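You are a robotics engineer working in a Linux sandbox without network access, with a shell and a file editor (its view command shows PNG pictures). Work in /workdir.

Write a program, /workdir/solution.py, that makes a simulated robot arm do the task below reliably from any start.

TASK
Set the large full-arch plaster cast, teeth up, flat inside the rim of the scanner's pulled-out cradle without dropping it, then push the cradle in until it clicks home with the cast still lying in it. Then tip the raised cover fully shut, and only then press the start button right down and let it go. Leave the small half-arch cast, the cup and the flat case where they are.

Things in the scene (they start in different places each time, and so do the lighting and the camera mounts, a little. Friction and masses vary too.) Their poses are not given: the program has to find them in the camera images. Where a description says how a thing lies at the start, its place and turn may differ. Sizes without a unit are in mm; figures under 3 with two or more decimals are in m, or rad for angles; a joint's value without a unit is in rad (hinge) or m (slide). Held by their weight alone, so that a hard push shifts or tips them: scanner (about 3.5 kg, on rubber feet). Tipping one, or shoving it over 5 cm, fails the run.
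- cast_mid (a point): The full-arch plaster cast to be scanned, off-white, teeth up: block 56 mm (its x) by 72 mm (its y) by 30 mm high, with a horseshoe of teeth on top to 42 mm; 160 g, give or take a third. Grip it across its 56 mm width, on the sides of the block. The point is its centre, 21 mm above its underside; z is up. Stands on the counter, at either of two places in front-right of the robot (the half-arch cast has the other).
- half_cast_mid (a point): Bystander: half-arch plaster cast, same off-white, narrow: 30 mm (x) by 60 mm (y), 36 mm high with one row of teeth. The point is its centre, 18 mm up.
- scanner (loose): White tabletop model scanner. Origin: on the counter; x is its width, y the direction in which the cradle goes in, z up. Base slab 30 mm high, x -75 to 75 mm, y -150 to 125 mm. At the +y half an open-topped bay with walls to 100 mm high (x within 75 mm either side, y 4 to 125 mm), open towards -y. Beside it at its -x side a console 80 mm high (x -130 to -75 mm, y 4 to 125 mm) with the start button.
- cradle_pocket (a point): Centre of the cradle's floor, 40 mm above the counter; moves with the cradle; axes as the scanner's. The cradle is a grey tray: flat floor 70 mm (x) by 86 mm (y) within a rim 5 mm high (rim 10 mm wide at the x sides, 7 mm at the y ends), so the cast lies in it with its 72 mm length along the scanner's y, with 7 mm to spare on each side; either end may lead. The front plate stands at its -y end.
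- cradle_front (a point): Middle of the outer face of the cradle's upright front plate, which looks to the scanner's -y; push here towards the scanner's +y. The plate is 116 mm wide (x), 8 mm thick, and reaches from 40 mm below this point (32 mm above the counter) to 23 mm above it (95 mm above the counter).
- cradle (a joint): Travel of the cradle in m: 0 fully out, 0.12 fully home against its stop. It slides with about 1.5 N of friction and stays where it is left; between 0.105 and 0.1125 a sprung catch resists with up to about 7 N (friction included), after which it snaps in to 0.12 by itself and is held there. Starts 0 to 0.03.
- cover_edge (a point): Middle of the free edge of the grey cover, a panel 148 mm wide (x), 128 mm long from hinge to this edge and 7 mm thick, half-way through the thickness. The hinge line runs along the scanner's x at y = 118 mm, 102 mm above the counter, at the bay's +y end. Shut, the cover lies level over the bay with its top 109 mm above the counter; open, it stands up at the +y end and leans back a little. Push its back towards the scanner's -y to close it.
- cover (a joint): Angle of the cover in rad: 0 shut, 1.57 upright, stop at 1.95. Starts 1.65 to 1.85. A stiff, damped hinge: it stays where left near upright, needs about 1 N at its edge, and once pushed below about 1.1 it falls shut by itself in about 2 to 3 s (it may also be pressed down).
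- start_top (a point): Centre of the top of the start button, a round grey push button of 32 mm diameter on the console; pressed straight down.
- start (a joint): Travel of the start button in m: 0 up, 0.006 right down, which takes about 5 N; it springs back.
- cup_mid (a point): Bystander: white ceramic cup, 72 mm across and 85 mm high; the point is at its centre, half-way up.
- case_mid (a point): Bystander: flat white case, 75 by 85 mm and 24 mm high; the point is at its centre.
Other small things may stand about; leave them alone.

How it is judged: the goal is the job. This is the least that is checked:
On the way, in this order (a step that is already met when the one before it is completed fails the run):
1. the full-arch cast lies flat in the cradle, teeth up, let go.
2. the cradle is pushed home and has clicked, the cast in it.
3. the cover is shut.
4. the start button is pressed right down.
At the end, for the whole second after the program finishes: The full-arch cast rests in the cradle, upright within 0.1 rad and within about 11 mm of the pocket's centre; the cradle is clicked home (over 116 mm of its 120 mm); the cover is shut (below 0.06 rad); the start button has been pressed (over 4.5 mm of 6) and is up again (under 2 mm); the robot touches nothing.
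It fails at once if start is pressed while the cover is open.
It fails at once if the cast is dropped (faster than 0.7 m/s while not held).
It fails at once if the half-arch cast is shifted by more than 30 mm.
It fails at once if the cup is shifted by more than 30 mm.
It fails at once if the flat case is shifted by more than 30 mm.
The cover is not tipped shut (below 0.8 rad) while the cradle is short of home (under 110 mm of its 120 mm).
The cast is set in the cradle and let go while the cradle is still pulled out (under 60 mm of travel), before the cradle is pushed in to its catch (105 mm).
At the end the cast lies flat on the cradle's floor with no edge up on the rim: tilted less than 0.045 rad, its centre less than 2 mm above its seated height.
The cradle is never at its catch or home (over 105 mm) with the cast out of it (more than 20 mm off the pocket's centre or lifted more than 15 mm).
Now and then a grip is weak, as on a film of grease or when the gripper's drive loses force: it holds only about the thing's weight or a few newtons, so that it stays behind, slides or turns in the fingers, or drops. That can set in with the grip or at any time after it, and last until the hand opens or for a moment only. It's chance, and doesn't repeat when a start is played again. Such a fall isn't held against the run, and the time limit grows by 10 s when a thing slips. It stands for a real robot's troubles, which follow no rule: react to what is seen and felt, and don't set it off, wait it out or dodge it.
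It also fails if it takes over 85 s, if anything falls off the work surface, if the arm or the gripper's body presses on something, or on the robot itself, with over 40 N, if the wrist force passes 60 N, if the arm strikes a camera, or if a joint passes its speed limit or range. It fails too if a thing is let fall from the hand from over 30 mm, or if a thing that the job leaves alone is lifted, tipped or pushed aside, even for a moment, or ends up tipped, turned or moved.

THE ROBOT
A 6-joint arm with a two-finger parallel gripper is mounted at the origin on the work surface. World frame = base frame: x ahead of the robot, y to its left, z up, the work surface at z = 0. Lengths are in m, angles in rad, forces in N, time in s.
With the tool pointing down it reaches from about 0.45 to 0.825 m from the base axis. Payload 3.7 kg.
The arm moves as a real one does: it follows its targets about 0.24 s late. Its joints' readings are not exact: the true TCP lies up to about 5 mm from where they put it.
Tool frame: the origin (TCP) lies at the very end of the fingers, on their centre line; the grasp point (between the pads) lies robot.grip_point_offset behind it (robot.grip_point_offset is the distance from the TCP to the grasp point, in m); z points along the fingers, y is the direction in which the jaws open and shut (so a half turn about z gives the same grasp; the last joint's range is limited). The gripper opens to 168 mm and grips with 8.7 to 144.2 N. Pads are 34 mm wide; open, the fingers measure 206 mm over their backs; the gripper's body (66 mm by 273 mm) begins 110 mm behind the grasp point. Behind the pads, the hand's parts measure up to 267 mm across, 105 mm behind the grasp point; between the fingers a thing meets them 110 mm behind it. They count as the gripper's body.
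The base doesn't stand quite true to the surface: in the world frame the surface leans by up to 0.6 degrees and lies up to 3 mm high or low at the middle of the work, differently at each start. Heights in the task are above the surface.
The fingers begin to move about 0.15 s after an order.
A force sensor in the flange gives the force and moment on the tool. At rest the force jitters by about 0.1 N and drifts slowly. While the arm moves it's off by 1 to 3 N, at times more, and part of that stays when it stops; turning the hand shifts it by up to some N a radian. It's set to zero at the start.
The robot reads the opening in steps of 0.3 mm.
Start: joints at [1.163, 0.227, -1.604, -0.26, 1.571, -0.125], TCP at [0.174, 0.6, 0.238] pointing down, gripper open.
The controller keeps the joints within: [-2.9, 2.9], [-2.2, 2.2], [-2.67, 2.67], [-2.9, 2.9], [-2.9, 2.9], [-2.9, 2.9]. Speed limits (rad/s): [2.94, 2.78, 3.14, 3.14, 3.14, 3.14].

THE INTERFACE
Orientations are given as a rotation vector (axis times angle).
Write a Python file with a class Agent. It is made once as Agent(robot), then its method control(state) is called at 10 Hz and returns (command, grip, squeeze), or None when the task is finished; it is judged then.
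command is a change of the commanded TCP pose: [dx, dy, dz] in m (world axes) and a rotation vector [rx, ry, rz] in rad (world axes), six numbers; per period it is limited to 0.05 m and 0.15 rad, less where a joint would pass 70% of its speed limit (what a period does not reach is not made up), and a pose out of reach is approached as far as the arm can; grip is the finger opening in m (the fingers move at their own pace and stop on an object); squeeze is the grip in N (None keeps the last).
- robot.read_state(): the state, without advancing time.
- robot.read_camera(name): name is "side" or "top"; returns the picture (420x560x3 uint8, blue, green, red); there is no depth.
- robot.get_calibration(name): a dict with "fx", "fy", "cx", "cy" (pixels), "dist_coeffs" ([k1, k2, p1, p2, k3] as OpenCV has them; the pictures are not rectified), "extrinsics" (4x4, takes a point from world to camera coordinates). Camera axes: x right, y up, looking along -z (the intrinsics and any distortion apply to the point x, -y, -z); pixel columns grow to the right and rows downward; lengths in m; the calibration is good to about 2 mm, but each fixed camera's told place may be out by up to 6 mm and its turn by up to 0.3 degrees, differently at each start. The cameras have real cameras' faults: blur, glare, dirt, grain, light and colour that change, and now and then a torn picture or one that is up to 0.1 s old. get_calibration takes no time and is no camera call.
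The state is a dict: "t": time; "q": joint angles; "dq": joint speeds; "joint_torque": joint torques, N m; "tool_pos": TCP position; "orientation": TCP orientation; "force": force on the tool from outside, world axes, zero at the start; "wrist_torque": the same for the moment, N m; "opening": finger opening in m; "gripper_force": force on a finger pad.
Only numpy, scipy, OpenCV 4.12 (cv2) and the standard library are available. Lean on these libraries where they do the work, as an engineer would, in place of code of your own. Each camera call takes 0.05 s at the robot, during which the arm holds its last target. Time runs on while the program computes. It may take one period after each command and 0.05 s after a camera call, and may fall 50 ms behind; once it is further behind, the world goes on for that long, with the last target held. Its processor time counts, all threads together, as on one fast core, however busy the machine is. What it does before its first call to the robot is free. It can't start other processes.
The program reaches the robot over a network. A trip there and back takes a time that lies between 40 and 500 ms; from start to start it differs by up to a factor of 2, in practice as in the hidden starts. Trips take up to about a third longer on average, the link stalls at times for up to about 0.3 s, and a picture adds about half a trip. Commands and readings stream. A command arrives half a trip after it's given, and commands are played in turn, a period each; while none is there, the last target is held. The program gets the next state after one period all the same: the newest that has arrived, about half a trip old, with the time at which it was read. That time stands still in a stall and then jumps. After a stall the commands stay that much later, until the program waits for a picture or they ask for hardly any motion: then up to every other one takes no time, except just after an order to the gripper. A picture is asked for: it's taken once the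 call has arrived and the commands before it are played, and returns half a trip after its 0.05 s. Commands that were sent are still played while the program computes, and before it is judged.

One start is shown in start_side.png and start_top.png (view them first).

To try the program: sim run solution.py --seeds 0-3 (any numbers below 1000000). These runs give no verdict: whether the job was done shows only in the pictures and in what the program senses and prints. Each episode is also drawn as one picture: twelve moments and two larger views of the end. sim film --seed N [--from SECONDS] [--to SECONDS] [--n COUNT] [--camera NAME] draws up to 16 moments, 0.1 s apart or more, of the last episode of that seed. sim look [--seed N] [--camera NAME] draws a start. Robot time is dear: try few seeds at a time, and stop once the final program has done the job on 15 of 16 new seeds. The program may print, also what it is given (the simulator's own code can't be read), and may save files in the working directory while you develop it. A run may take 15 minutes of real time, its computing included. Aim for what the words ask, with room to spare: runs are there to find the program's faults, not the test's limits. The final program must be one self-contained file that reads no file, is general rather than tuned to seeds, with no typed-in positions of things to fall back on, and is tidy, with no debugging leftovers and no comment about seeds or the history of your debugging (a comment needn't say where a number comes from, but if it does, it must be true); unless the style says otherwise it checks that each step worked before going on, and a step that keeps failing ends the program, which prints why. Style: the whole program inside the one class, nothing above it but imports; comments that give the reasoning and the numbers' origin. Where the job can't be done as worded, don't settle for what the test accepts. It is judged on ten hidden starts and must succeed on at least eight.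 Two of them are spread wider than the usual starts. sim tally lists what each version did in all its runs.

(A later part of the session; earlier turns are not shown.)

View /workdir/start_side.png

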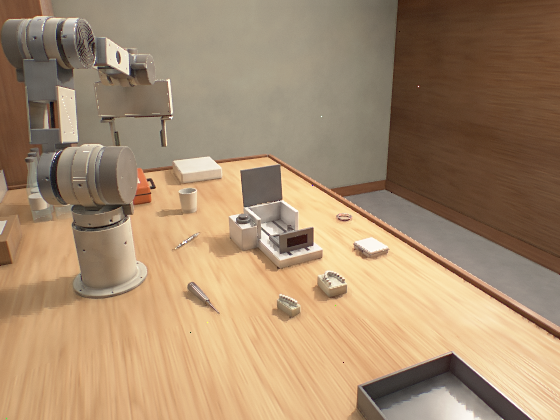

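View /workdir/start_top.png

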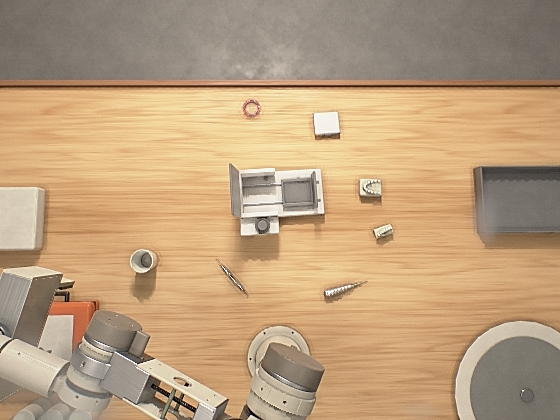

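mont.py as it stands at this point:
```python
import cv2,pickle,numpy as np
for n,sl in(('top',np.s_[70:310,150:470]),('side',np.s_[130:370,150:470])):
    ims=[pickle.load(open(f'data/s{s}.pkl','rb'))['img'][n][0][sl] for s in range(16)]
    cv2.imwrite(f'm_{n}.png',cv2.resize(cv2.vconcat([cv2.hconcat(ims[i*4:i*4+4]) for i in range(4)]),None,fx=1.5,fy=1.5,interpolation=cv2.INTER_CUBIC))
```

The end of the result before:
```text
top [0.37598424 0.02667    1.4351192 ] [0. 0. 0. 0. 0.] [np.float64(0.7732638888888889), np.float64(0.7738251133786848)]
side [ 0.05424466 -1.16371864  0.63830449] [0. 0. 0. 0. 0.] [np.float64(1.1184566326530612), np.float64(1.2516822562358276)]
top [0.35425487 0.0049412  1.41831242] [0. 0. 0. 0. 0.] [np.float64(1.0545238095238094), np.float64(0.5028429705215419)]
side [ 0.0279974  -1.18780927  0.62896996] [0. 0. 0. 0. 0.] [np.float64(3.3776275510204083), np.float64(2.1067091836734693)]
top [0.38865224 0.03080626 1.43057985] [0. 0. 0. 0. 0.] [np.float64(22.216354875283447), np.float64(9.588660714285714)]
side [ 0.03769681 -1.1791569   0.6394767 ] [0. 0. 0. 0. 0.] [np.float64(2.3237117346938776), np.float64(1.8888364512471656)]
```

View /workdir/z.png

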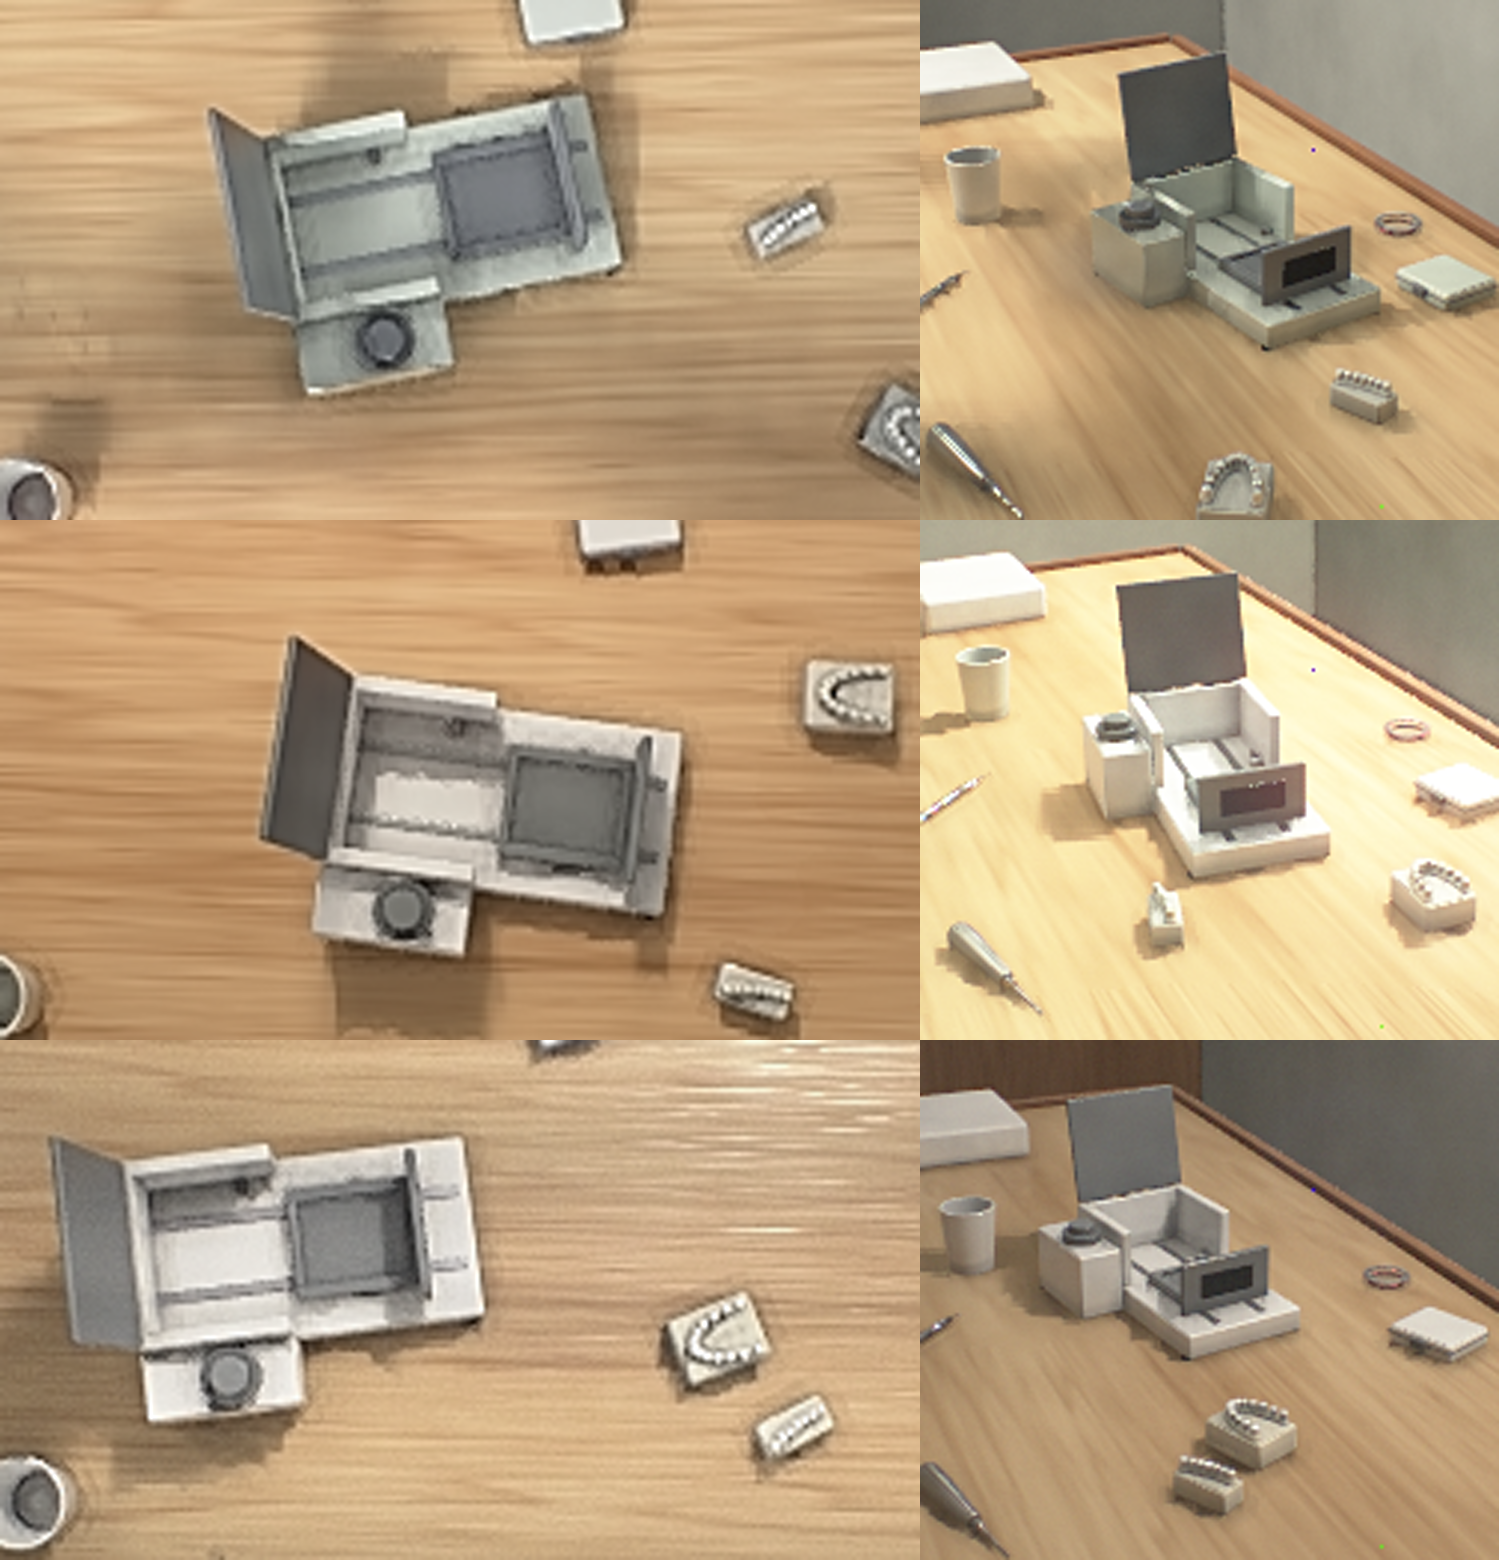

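```bash
cd /workdir; cat > vis.py <<'E'
import numpy as np, cv2
from types import SimpleNamespace as NS
from scipy.optimize import differential_evolution
from scipy.spatial.transform import Rotation as Rot
cv2.setNumThreads(1)
def camera(cal):
    K=np.array([[cal['fx'],0,cal['cx']],[0,cal['fy'],cal['cy']],[0,0,1.]])
    E=np.array(cal['extrinsics'])
    return NS(K=K,P=K@np.diag([1,-1,-1.])@E[:3],eye=-E[:3,:3].T@E[:3,3])
def setimg(c,ims):
    im=np.median(ims,0).astype(np.float32); c.raw=im
    l=np.log(cv2.GaussianBlur(im,(0,0),.7)+25)
    c.img=cv2.transform(l,np.array([[.33,.33,.33],[1.2,0,-1.2],[-.5,1,-.5]],np.float32))
def proj(c,p):
    h=p@c.P[:,:3].T+c.P[:,3]; return h[...,:2]/h[...,2:]
def place(p,pose):
    pose=np.atleast_2d(pose); x,y,z,a=(pose[:,i,None,None] for i in range(4))
    cs,sn=np.cos(a),np.sin(a)
    return np.stack([x+cs*p[...,0]-sn*p[...,1],y+sn*p[...,0]+cs*p[...,1],z+p[...,2]],-1)
def segs(lines,step=20):
    out=[]
    for l in lines:
        l=np.array(l,float)
        for a,b in zip(l[:-1],l[1:]):
            n=max(1,round(np.linalg.norm(b-a)/step)); q=np.linspace(a,b,n+1)
            out+=list(zip(q[:-1],q[1:]))
    return np.array(out)/1000
def rect(x0,x1,y0,y1,z): return [(x0,y0,z),(x1,y0,z),(x1,y1,z),(x0,y1,z),(x0,y0,z)]
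def boxl(x0,x1,y0,y1,z0,z1): return [rect(x0,x1,y0,y1,z0),rect(x0,x1,y0,y1,z1)]+[[(x,y,z0),(x,y,z1)] for x in(x0,x1) for y in(y0,y1)]
def visible(S,boxes,c,pose):
    eye=Rot.from_euler('z',-pose[3]).apply(c.eye-pose[:3]); m=S.mean(1)[:,None]
    B=np.array(boxes,float).reshape(-1,3,2)/1000
    d=eye-m; t=np.stack([(B[...,0]+3e-4-m)/d,(B[...,1]-3e-4-m)/d])
    hid=(np.maximum(t.min(0).max(-1),0)<t.max(0).min(-1)).any(1)
    uv=proj(c,place(S,pose))[0]
    return S[~hid&(np.linalg.norm(uv[:,1]-uv[:,0],axis=1)>2)]
def edge(c,W,w=.8):
    uv=proj(c,W).astype(np.float32); a=uv[...,0,:]; d=uv[...,1,:]-a
    n=d[...,::-1]*np.float32([w,-w])/np.linalg.norm(d,axis=-1,keepdims=True)
    g=0
    for f in(.15,.38,.62,.85):
        p=a+np.float32(f)*d
        g=g+cv2.remap(c.img,p+n,None,cv2.INTER_LINEAR,borderMode=cv2.BORDER_REPLICATE)-cv2.remap(c.img,p-n,None,cv2.INTER_LINEAR,borderMode=cv2.BORDER_REPLICATE)
    m=np.linalg.norm(g,axis=-1)/4
    return m/(m+.15)
def fit(f,x0,span,it=30,pop=12):
    x0=np.array(x0,float);span=np.array(span)
    r=differential_evolution(lambda X:-f(X.T),list(zip(x0-span,x0+span)),x0=x0,vectorized=True,updating='deferred',maxiter=it,popsize=pop,tol=0,polish=False,seed=0,mutation=(.4,.8),recombination=.9)
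    return r.x,-r.fun
WALL=63
BODY_B=[(-75,75,-150,125,0,30),(-130,-75,4,125,0,80),(-75,-WALL,4,125,0,100),(WALL,75,4,125,0,100),(-75,75,113,125,0,100)]
BODY=segs([[(-75,4,30),(-75,-150,30),(75,-150,30),(75,4,30)],[(-75,4,3),(-75,-150,3),(75,-150,3),(75,125,3)],
 [(-75,-150,3),(-75,-150,30)],[(75,-150,3),(75,-150,30)],
 [(-75,4,80),(-130,4,80),(-130,125,80),(-75,125,80)],[(-75,4,3),(-130,4,3),(-130,125,3)],[(-130,4,3),(-130,4,80)],[(-130,125,3),(-130,125,80)],
 [(-75,125,100),(-75,4,100),(-WALL,4,100),(-WALL,113,100),(WALL,113,100),(WALL,4,100),(75,4,100),(75,125,100)],
 [(75,4,30),(75,4,100)],[(WALL,4,30),(WALL,4,100)],[(-WALL,4,30),(-WALL,4,100)]])
# cradle, about pocket centre
CR_B=[(-58,58,-58,-50,32,95),(-45,45,-50,50,32,45)]
CR=segs(boxl(-58,58,-58,-50,32,95)+[[(-45,-50,45),(-45,50,45),(45,50,45),(45,-50,45)]])
def cover(a):
    a=np.atleast_1d(a)[:,None,None]
    S=segs([[(-74,10,3.5),(-74,128,3.5),(74,128,3.5),(74,10,3.5)]])
    return np.stack([S[...,0]+0*a,.118-S[...,1]*np.cos(a)+S[...,2]*np.sin(a),.102+S[...,1]*np.sin(a)+S[...,2]*np.cos(a)],-1)
PX=.003; X0,Y0,NX,NY=.2,-.65,250,420
def coarse(c,S,boxes,z,yaws,ref,count,blur):
    H=c.P@np.array([[PX,0,X0],[0,PX,Y0],[0,0,z],[0,0,1]])
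    r=cv2.warpPerspective(c.img,H,(NX,NY),flags=cv2.INTER_LINEAR|cv2.WARP_INVERSE_MAP,borderMode=cv2.BORDER_REPLICATE)
    gx,gy=cv2.Sobel(r,-1,1,0)/4,cv2.Sobel(r,-1,0,1)/4
    F=np.dstack([(gx*gx-gy*gy).sum(2),(2*gx*gy).sum(2)])/((gx*gx+gy*gy).sum(2)+.15**2)[...,None]
    F=cv2.GaussianBlur(F,(0,0),blur); maps=[]
    for a in yaws:
        pose=np.array([*ref,0,a]); V=visible(S,boxes,c,pose)
        q=cv2.perspectiveTransform(proj(c,place(V,pose))[0],np.linalg.inv(H))-(np.array(ref)-[X0,Y0])/PX
        d=q[:,1]-q[:,0]; th=2*np.arctan2(d[:,0],-d[:,1]); R=int(np.abs(q).max())+2
        T=np.zeros((2*R+1,2*R+1,2),np.float32)
        for f in np.linspace(.1,.9,5):
            p=np.rint(q[:,0]+f*d+R).astype(int); np.add.at(T,(p[:,1],p[:,0]),np.c_[np.cos(th),np.sin(th)]/len(V)/5)
        maps.append(cv2.matchTemplate(cv2.copyMakeBorder(F,R,R,R,R,cv2.BORDER_CONSTANT),T,cv2.TM_CCORR))
    maps=np.array(maps); best=maps.max(0); out=[]
    for _ in range(count):
        _,v,_,(i,j)=cv2.minMaxLoc(best); out.append((np.array([X0+i*PX,Y0+j*PX,0,yaws[maps[:,j,i].argmax()]]),v)); cv2.circle(best,(i,j),8,-1,-1)
    return out
def draw(c,W,im,org,k,col=(0,0,255)):
    for a,b in proj(c,W).reshape(-1,2,2):
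        cv2.line(im,tuple((((a-org+.5)*k-.5)*16).astype(int)),tuple((((b-org+.5)*k-.5)*16).astype(int)),col,1,cv2.LINE_AA,4)
def crop(c,p,w,h,k):
    o=(proj(c,np.array(p))-[w/2,h/2]).astype(int).clip(0)
    return cv2.resize(c.raw[o[1]:o[1]+h,o[0]:o[0]+w].astype(np.uint8),(w*k,h*k),interpolation=cv2.INTER_CUBIC),o
E
cat > t1.py <<'E'
from vis import *
import pickle,time
res={};tiles=[]
for s in range(16):
    d=pickle.load(open(f'data/s{s}.pkl','rb')); C={}
    for n in('top','side'):
        C[n]=camera(d['cal'][n]); setimg(C[n],d['img'][n])
    t=time.time()
    cand=coarse(C['top'],BODY,BODY_B,.06,np.arange(-.8,.81,.06),(.6,.05),3,1.3)
    t1=time.time(); p=cand[0][0]; o={}; row=[]
    for n in('top','side'):
        c=C[n]; B=BODY_B+[(-58,58,-125,-100,32,95),(-45,45,-120,0,32,45)]
        V=visible(BODY,B,c,p)
        x,v=fit(lambda X:edge(c,place(V,np.insert(X,2,0,1))).mean(1),p[[0,1,3]],[.02,.02,.08] if n=='top' else [.025,.04,.03],it=25)
        p=np.insert(x,2,0)
        Vc=visible(CR+[0,-.06,0],BODY_B+[np.array(b)+[0,0,-60,-60,0,0] for b in CR_B],c,p)-[0,-.06,0]
        ys=np.arange(-.09,.07,.0005); sc=edge(c,np.concatenate([place(Vc+[0,y,0],p) for y in ys])).mean(1); y=ys[sc.argmax()]
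        an=np.arange(0,2,.02); sa=edge(c,np.concatenate([place(k,p) for k in cover(an)])).mean(1); a=an[sa.argmax()]
        o[n]=(p,y,a)
        print(s,n,p.round(4),round(v,2),'cr %.4f %.2f cov %.2f %.2f'%(y,sc.max(),a,sa.max()),np.round([k[1] for k in cand],2),'%.2f %.2f'%(t1-t,time.time()-t1))
        im,org=crop(c,p[:3]+[0,0,.08],125,120,4)
        draw(c,place(V,p),im,org,4);draw(c,place(Vc+[0,y,0],p),im,org,4,(0,255,0));draw(c,place(cover(a)[0],p),im,org,4,(255,0,0));row.append(im)
    res[s]=o; tiles.append(cv2.hconcat(row))
pickle.dump(res,open('res.pkl','wb'))
cv2.imwrite('z.png',cv2.vconcat([cv2.hconcat([tiles[a],tiles[b]]) for a,b in((1,7),(9,11),(12,14))]))
E
OMP_NUM_THREADS=1 python3 t1.py
```

View /workdir/z.png

```text
0 top [ 0.6028  0.0284  0.     -0.1977] 0.63 cr -0.0460 0.45 cov 1.80 0.71 [0.49 0.29 0.28] 0.42 0.05
0 side [ 0.5968  0.0267  0.     -0.2006] 0.55 cr -0.0505 0.64 cov 1.76 0.73 [0.49 0.29 0.28] 0.42 0.12
1 top [0.5842 0.0453 0.     0.1852] 0.65 cr -0.0585 0.45 cov 1.70 0.59 [0.48 0.32 0.3 ] 0.37 0.04
1 side [0.5874 0.0188 0.     0.1623] 0.49 cr -0.0610 0.57 cov 1.74 0.71 [0.48 0.32 0.3 ] 0.37 0.09
2 top [ 0.5089  0.1682  0.     -0.1633] 0.69 cr -0.0575 0.53 cov 1.76 0.79 [0.52 0.33 0.32] 0.39 0.05
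2 side [ 0.5063  0.1748  0.     -0.1619] 0.51 cr -0.0575 0.68 cov 1.88 0.76 [0.52 0.33 0.32] 0.39 0.11
3 top [0.6224 0.1205 0.     0.0414] 0.65 cr -0.0690 0.45 cov 1.70 0.72 [0.55 0.38 0.34] 0.36 0.04
3 side [0.6161 0.1025 0.     0.0259] 0.51 cr -0.0640 0.65 cov 1.76 0.57 [0.55 0.38 0.34] 0.36 0.09
4 top [ 0.6079  0.125   0.     -0.1712] 0.67 cr -0.0530 0.59 cov 0.14 0.60 [0.52 0.33 0.3 ] 0.36 0.05
4 side [ 0.6087  0.127   0.     -0.1715] 0.54 cr -0.0535 0.62 cov 1.74 0.69 [0.52 0.33 0.3 ] 0.36 0.11
5 top [ 0.6482 -0.0044  0.     -0.0891] 0.61 cr -0.0670 0.49 cov 1.70 0.65 [0.44 0.29 0.25] 0.39 0.05
5 side [ 6.501e-01 -1.000e-04  0.000e+00 -9.190e-02] 0.44 cr -0.0735 0.61 cov 1.72 0.69 [0.44 0.29 0.25] 0.39 0.12
6 top [ 0.5651  0.1695  0.     -0.0469] 0.64 cr -0.0415 0.48 cov 0.28 0.56 [0.47 0.29 0.28] 0.41 0.07
6 side [ 0.5732  0.1807  0.     -0.0525] 0.5 cr -0.0395 0.58 cov 1.74 0.63 [0.47 0.29 0.28] 0.41 0.13
7 top [ 0.5305  0.0049  0.     -0.1011] 0.7 cr -0.0625 0.49 cov 1.78 0.72 [0.55 0.35 0.32] 0.41 0.06
7 side [ 0.5266  0.0128  0.     -0.1097] 0.51 cr -0.0690 0.58 cov 1.84 0.74 [0.55 0.35 0.32] 0.41 0.11
8 top [0.6022 0.0606 0.     0.1157] 0.65 cr -0.0415 0.54 cov 1.72 0.58 [0.52 0.32 0.29] 0.45 0.06
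8 side [0.5984 0.0474 0.     0.0972] 0.48 cr -0.0440 0.50 cov 1.74 0.68 [0.52 0.32 0.29] 0.45 0.14
9 top [0.5797 0.1018 0.     0.1053] 0.57 cr -0.0550 0.39 cov 1.80 0.70 [0.42 0.23 0.22] 0.45 0.04
9 side [0.5643 0.0978 0.     0.104 ] 0.52 cr -0.0515 0.60 cov 1.84 0.74 [0.42 0.23 0.22] 0.45 0.09
10 top [ 0.5247  0.0074  0.     -0.1425] 0.69 cr -0.0545 0.46 cov 1.66 0.58 [0.54 0.33 0.3 ] 0.40 0.06
10 side [ 0.5274  0.0221  0.     -0.1456] 0.52 cr -0.0590 0.59 cov 1.68 0.75 [0.54 0.33 0.3 ] 0.40 0.14
11 top [ 0.5502  0.0367  0.     -0.186 ] 0.4 cr -0.0630 0.35 cov 1.86 0.41 [0.25 0.21 0.16] 0.41 0.05
11 side [ 0.558   0.0403  0.     -0.1839] 0.53 cr -0.0645 0.64 cov 1.80 0.63 [0.25 0.21 0.16] 0.41 0.11
12 top [ 0.4591  0.2373  0.     -0.1248] 0.68 cr -0.0510 0.56 cov 0.00 0.60 [0.49 0.37 0.3 ] 0.38 0.04
12 side [ 0.4487  0.2423  0.     -0.1168] 0.55 cr -0.0640 0.59 cov 1.60 0.58 [0.49 0.37 0.3 ] 0.38 0.09
13 top [ 0.5425  0.1344  0.     -0.098 ] 0.65 cr -0.0675 0.53 cov 1.82 0.76 [0.51 0.34 0.32] 0.36 0.05
13 side [ 0.5344  0.1341  0.     -0.102 ] 0.55 cr -0.0730 0.66 cov 1.80 0.72 [0.51 0.34 0.32] 0.36 0.10
14 top [0.5606 0.1474 0.     0.1531] 0.66 cr -0.0525 0.56 cov 1.76 0.57 [0.53 0.37 0.31] 0.39 0.07
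14 side [0.5573 0.1317 0.     0.1589] 0.55 cr -0.0500 0.54 cov 1.76 0.69 [0.53 0.37 0.31] 0.39 0.14
15 top [ 0.5352  0.1604  0.     -0.1832] 0.7 cr -0.0545 0.56 cov 0.12 0.61 [0.51 0.36 0.3 ] 0.45 0.07
15 side [ 0.5322  0.1454  0.     -0.1888] 0.51 cr -0.0555 0.55 cov 1.76 0.60 [0.51 0.36 0.3 ] 0.45 0.14
```

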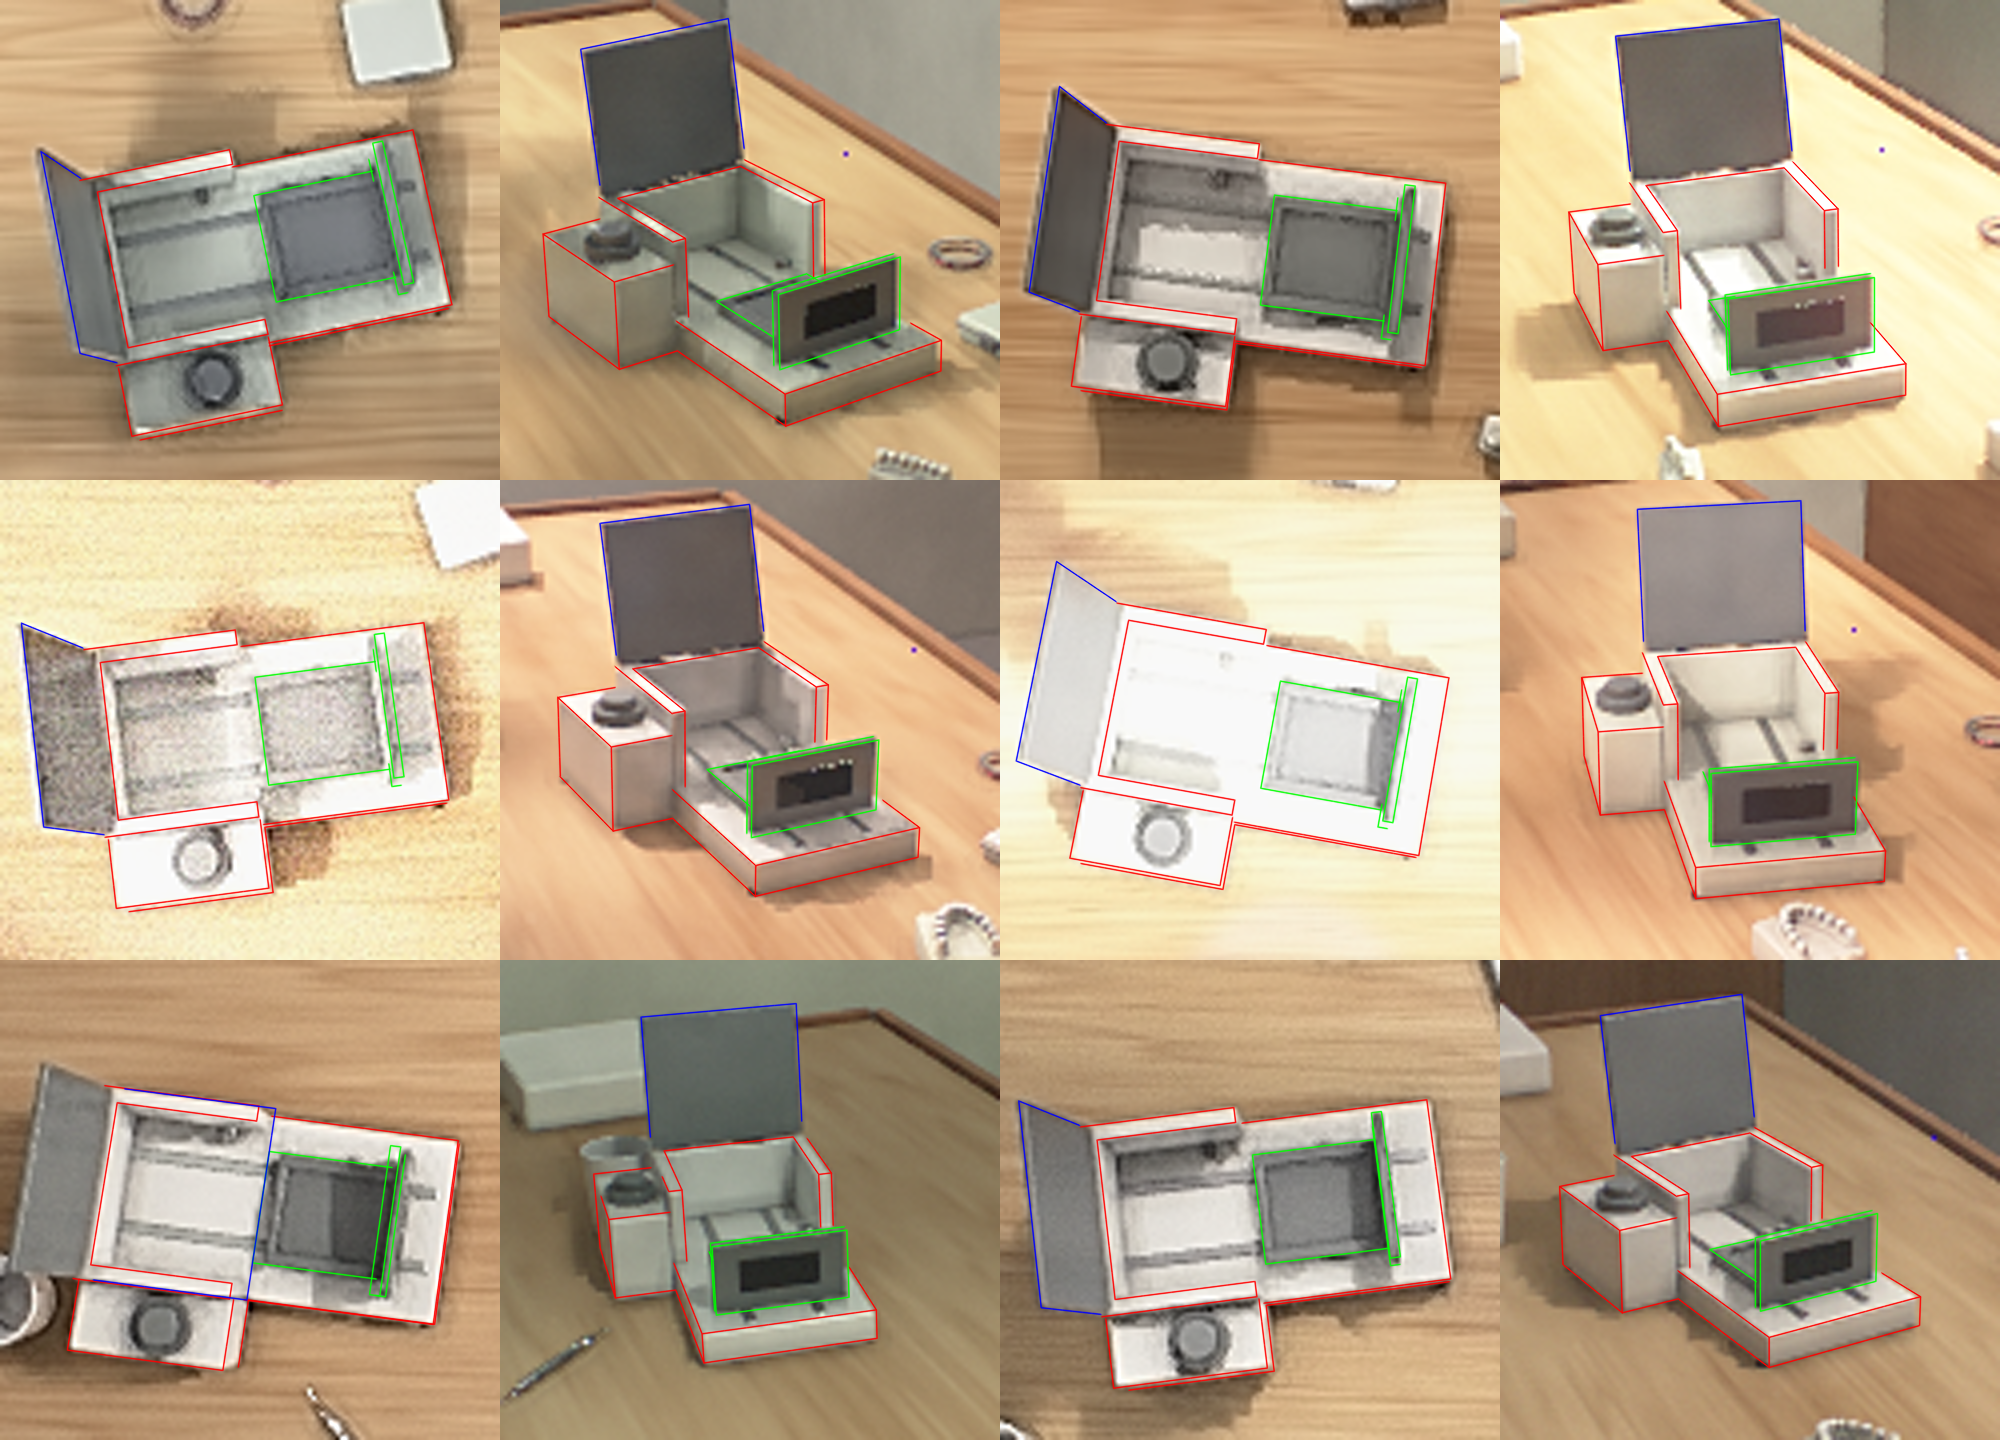

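```bash
cd /workdir; cat > t2.py <<'E'
from vis import *
import pickle,time
res=pickle.load(open('res.pkl','rb'))
CAST_B=[(-28,28,-36,36,0,30)]; CAST=segs(boxl(*CAST_B[0]),15); TOP=segs([rect(-28,28,-36,36,30)],15)
acc={}
def samp(c,G,p):
    uv=proj(c,place(G,p))[0].astype(np.float32); im=cv2.remap(c.raw,uv,None,cv2.INTER_CUBIC); return im/im.mean()*130
def grid(a,b,f):
    A,B=np.meshgrid(a,b); return np.stack(f(A,B),-1)/1000
tiles=[]
for s in range(16):
    d=pickle.load(open(f'data/s{s}.pkl','rb')); C={}
    for n in('top','side'):
        C[n]=camera(d['cal'][n]); setimg(C[n],d['img'][n])
    p=res[s]['top'][0];ps,ys,_=res[s]['side']
    acc.setdefault('t',[]).append(samp(C['top'],grid(np.arange(-150,-50,.2),np.arange(100,0,-.2),lambda A,B:(A,B,A*0+95)),p))
    acc.setdefault('b',[]).append(samp(C['side'],grid(np.arange(-150,-50,.2),np.arange(130,30,-.2),lambda A,B:(A,A*0+48,B)),ps))
    acc.setdefault('w',[]).append(samp(C['side'],grid(np.arange(-50,50,.2),np.arange(110,10,-.2),lambda A,B:(A,A*0+ys*1000-58,B)),ps))
    cand=coarse(C['top'],TOP,CAST_B,.03,np.arange(-1.57,1.57,.13),(.55,-.25),25,.8)
    out=[]
    for q,v in cand:
        l=Rot.from_euler('z',-p[3]).apply(q[:3]-p[:3])
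        if -.15<l[0]<.1 and -.17<l[1]<.2 or not .42<np.hypot(*q[:2])<.87: continue
        if len(out)==5: break
        V=visible(CAST,CAST_B,C['top'],q)
        x,v2=fit(lambda X:edge(C['top'],place(V,np.insert(X,2,0,1))).mean(1),q[[0,1,3]],[.008,.008,.2],it=15)
        q=np.insert(x,2,0); q2=q+np.r_[(ps-p)[:3],0]; V=visible(CAST,CAST_B,C['side'],q2)
        x2,v3=fit(lambda X:edge(C['side'],place(V,np.insert(X,2,0,1))).mean(1),q2[[0,1,3]],[.008,.012,.1],it=15)
        out.append((q,v,v2,v3,x2-q2[[0,1,3]]))
    print(s,[(o[0][:2].round(2).tolist(),np.round(o[1:4],2).tolist()) for o in out])
    o=max(out,key=lambda o:o[2]+o[3]);q=o[0];print('   ',q.round(3),o[4].round(4))
    im=samp(C['top'],grid(np.arange(-50,50,.2),np.arange(50,-50,-.2),lambda A,B:(A,B,A*0+39)),q)
    acc.setdefault('c',[]).append(im);tiles.append(cv2.resize(im,(250,250)))
ims=[np.mean(v,0) for v in acc.values()]
for im in ims:
    im[::50,::3]=(0,0,255);im[::3,::50]=(0,0,255)
cv2.imwrite('z.png',cv2.vconcat([cv2.hconcat(ims),cv2.hconcat(tiles[:8]),cv2.hconcat(tiles[8:])]).clip(0,255).astype(np.uint8))
E
OMP_NUM_THREADS=1 python3 t2.py
```

View /workdir/z.png

```text
0 [([0.49, -0.21], [0.66, 0.73, 0.51]), ([0.81, -0.13], [0.51, 0.46, 0.42]), ([0.81, -0.11], [0.51, 0.58, 0.43]), ([0.3, 0.42], [0.33, 0.54, 0.21]), ([0.62, -0.34], [0.29, 0.4, 0.32])]
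    [ 0.491 -0.209  0.     0.958] [ 0.0005 -0.0043  0.0279]
1 [([0.4, -0.35], [0.61, 0.64, 0.53]), ([0.77, -0.09], [0.51, 0.45, 0.42]), ([0.77, -0.07], [0.47, 0.56, 0.41]), ([0.35, 0.38], [0.35, 0.54, 0.23]), ([0.84, -0.08], [0.22, 0.31, 0.34])]
    [ 0.395 -0.347  0.    -0.518] [ 0.0002  0.0049 -0.0148]
2 [([0.48, -0.41], [0.57, 0.59, 0.53]), ([0.77, -0.1], [0.5, 0.5, 0.47]), ([0.76, -0.07], [0.49, 0.58, 0.49]), ([0.36, 0.44], [0.39, 0.58, 0.21]), ([0.34, 0.38], [0.34, 0.51, 0.24])]
    [ 0.483 -0.406  0.    -0.12 ] [-0.0045 -0.0082 -0.0617]
3 [([0.48, -0.22], [0.55, 0.64, 0.54]), ([0.79, -0.16], [0.48, 0.47, 0.53]), ([0.8, -0.14], [0.46, 0.56, 0.48]), ([0.37, 0.37], [0.37, 0.52, 0.34]), ([0.46, -0.34], [0.3, 0.45, 0.34])]
    [ 0.484 -0.222  0.    -0.749] [0.0012 0.006  0.0999]
4 [([0.55, -0.34], [0.64, 0.68, 0.5]), ([0.8, -0.11], [0.48, 0.46, 0.44]), ([0.8, -0.08], [0.47, 0.58, 0.43]), ([0.29, 0.47], [0.38, 0.59, 0.31]), ([0.57, -0.34], [0.33, 0.51, 0.47])]
    [ 0.555 -0.337  0.    -0.112] [ 0.0063 -0.0026  0.0594]
5 [([0.53, -0.22], [0.59, 0.62, 0.49]), ([0.81, -0.12], [0.46, 0.45, 0.39]), ([0.79, -0.1], [0.44, 0.51, 0.4]), ([0.36, 0.42], [0.31, 0.51, 0.29]), ([0.54, -0.24], [0.26, 0.43, 0.45])]
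    [ 0.528 -0.223  0.     0.647] [-0.0016 -0.0099  0.0102]
6 [([0.77, -0.06], [0.51, 0.59, 0.43]), ([0.78, -0.04], [0.5, 0.48, 0.42]), ([0.57, -0.22], [0.44, 0.58, 0.47]), ([0.38, 0.39], [0.37, 0.51, 0.25]), ([0.81, 0.08], [0.24, 0.36, 0.31])]
    [ 0.566 -0.218  0.    -0.726] [-0.0026 -0.0012  0.0198]
7 [([0.62, -0.29], [0.59, 0.63, 0.44]), ([0.78, -0.09], [0.51, 0.59, 0.4]), ([0.78, -0.12], [0.5, 0.47, 0.42]), ([0.36, 0.41], [0.41, 0.53, 0.26]), ([0.38, -0.22], [0.33, 0.45, 0.28])]
    [ 0.623 -0.29   0.    -0.031] [-0.0026 -0.0067 -0.0967]
8 [([0.56, -0.27], [0.58, 0.67, 0.46]), ([0.77, -0.07], [0.5, 0.56, 0.48]), ([0.77, -0.1], [0.47, 0.45, 0.49]), ([0.29, 0.4], [0.37, 0.48, 0.25]), ([0.43, -0.26], [0.29, 0.44, 0.26])]
    [ 0.563 -0.269  0.    -0.069] [ 0.0013  0.0038 -0.0462]
9 [([0.62, -0.21], [0.56, 0.6, 0.52]), ([0.77, -0.1], [0.44, 0.43, 0.44]), ([0.76, -0.07], [0.4, 0.5, 0.46]), ([0.34, 0.36], [0.34, 0.53, 0.24]), ([0.62, -0.23], [0.25, 0.4, 0.51])]
    [ 0.618 -0.208  0.    -0.262] [ 0.0007 -0.0018 -0.0479]
10 [([0.63, -0.32], [0.56, 0.58, 0.49]), ([0.8, -0.12], [0.52, 0.46, 0.42]), ([0.8, -0.09], [0.49, 0.57, 0.4]), ([0.35, 0.35], [0.37, 0.55, 0.29]), ([0.82, 0.08], [0.24, 0.38, 0.37])]
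    [ 0.634 -0.324  0.     0.825] [ 0.0007 -0.0092  0.0086]
11 [([0.8, -0.03], [0.43, 0.48, 0.44]), ([0.8, -0.06], [0.39, 0.38, 0.44]), ([0.49, -0.22], [0.39, 0.48, 0.47]), ([0.37, 0.38], [0.32, 0.48, 0.31]), ([0.81, 0.02], [0.22, 0.39, 0.4])]
    [ 0.487 -0.22   0.     0.106] [0.0065 0.0013 0.0063]
12 [([0.65, -0.22], [0.63, 0.68, 0.5]), ([0.79, -0.05], [0.53, 0.61, 0.46]), ([0.8, -0.07], [0.5, 0.46, 0.47]), ([0.87, -0.06], [0.3, 0.37, 0.42]), ([0.46, -0.31], [0.29, 0.41, 0.32])]
    [ 0.651 -0.224  0.     0.872] [0.008  0.0079 0.0692]
13 [([0.47, -0.2], [0.63, 0.68, 0.47]), ([0.8, -0.15], [0.49, 0.48, 0.44]), ([0.8, -0.13], [0.47, 0.58, 0.44]), ([0.34, 0.4], [0.37, 0.56, 0.2]), ([0.34, 0.35], [0.29, 0.45, 0.25])]
    [ 0.473 -0.204  0.     0.677] [-0.0009 -0.0054 -0.0248]
14 [([0.5, -0.21], [0.6, 0.68, 0.48]), ([0.78, -0.07], [0.49, 0.58, 0.5]), ([0.79, -0.09], [0.45, 0.42, 0.45]), ([0.35, 0.36], [0.35, 0.53, 0.3]), ([0.44, -0.26], [0.26, 0.45, 0.42])]
    [ 0.496 -0.207  0.     0.406] [-0.0025  0.0036  0.0132]
15 [([0.63, -0.29], [0.54, 0.59, 0.5]), ([0.77, -0.11], [0.5, 0.6, 0.52]), ([0.77, -0.14], [0.48, 0.45, 0.54]), ([0.35, 0.36], [0.37, 0.54, 0.28]), ([0.85, -0.13], [0.23, 0.32, 0.35])]
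    [ 0.775 -0.114  0.     1.312] [-0.008  -0.012  -0.0373]
```

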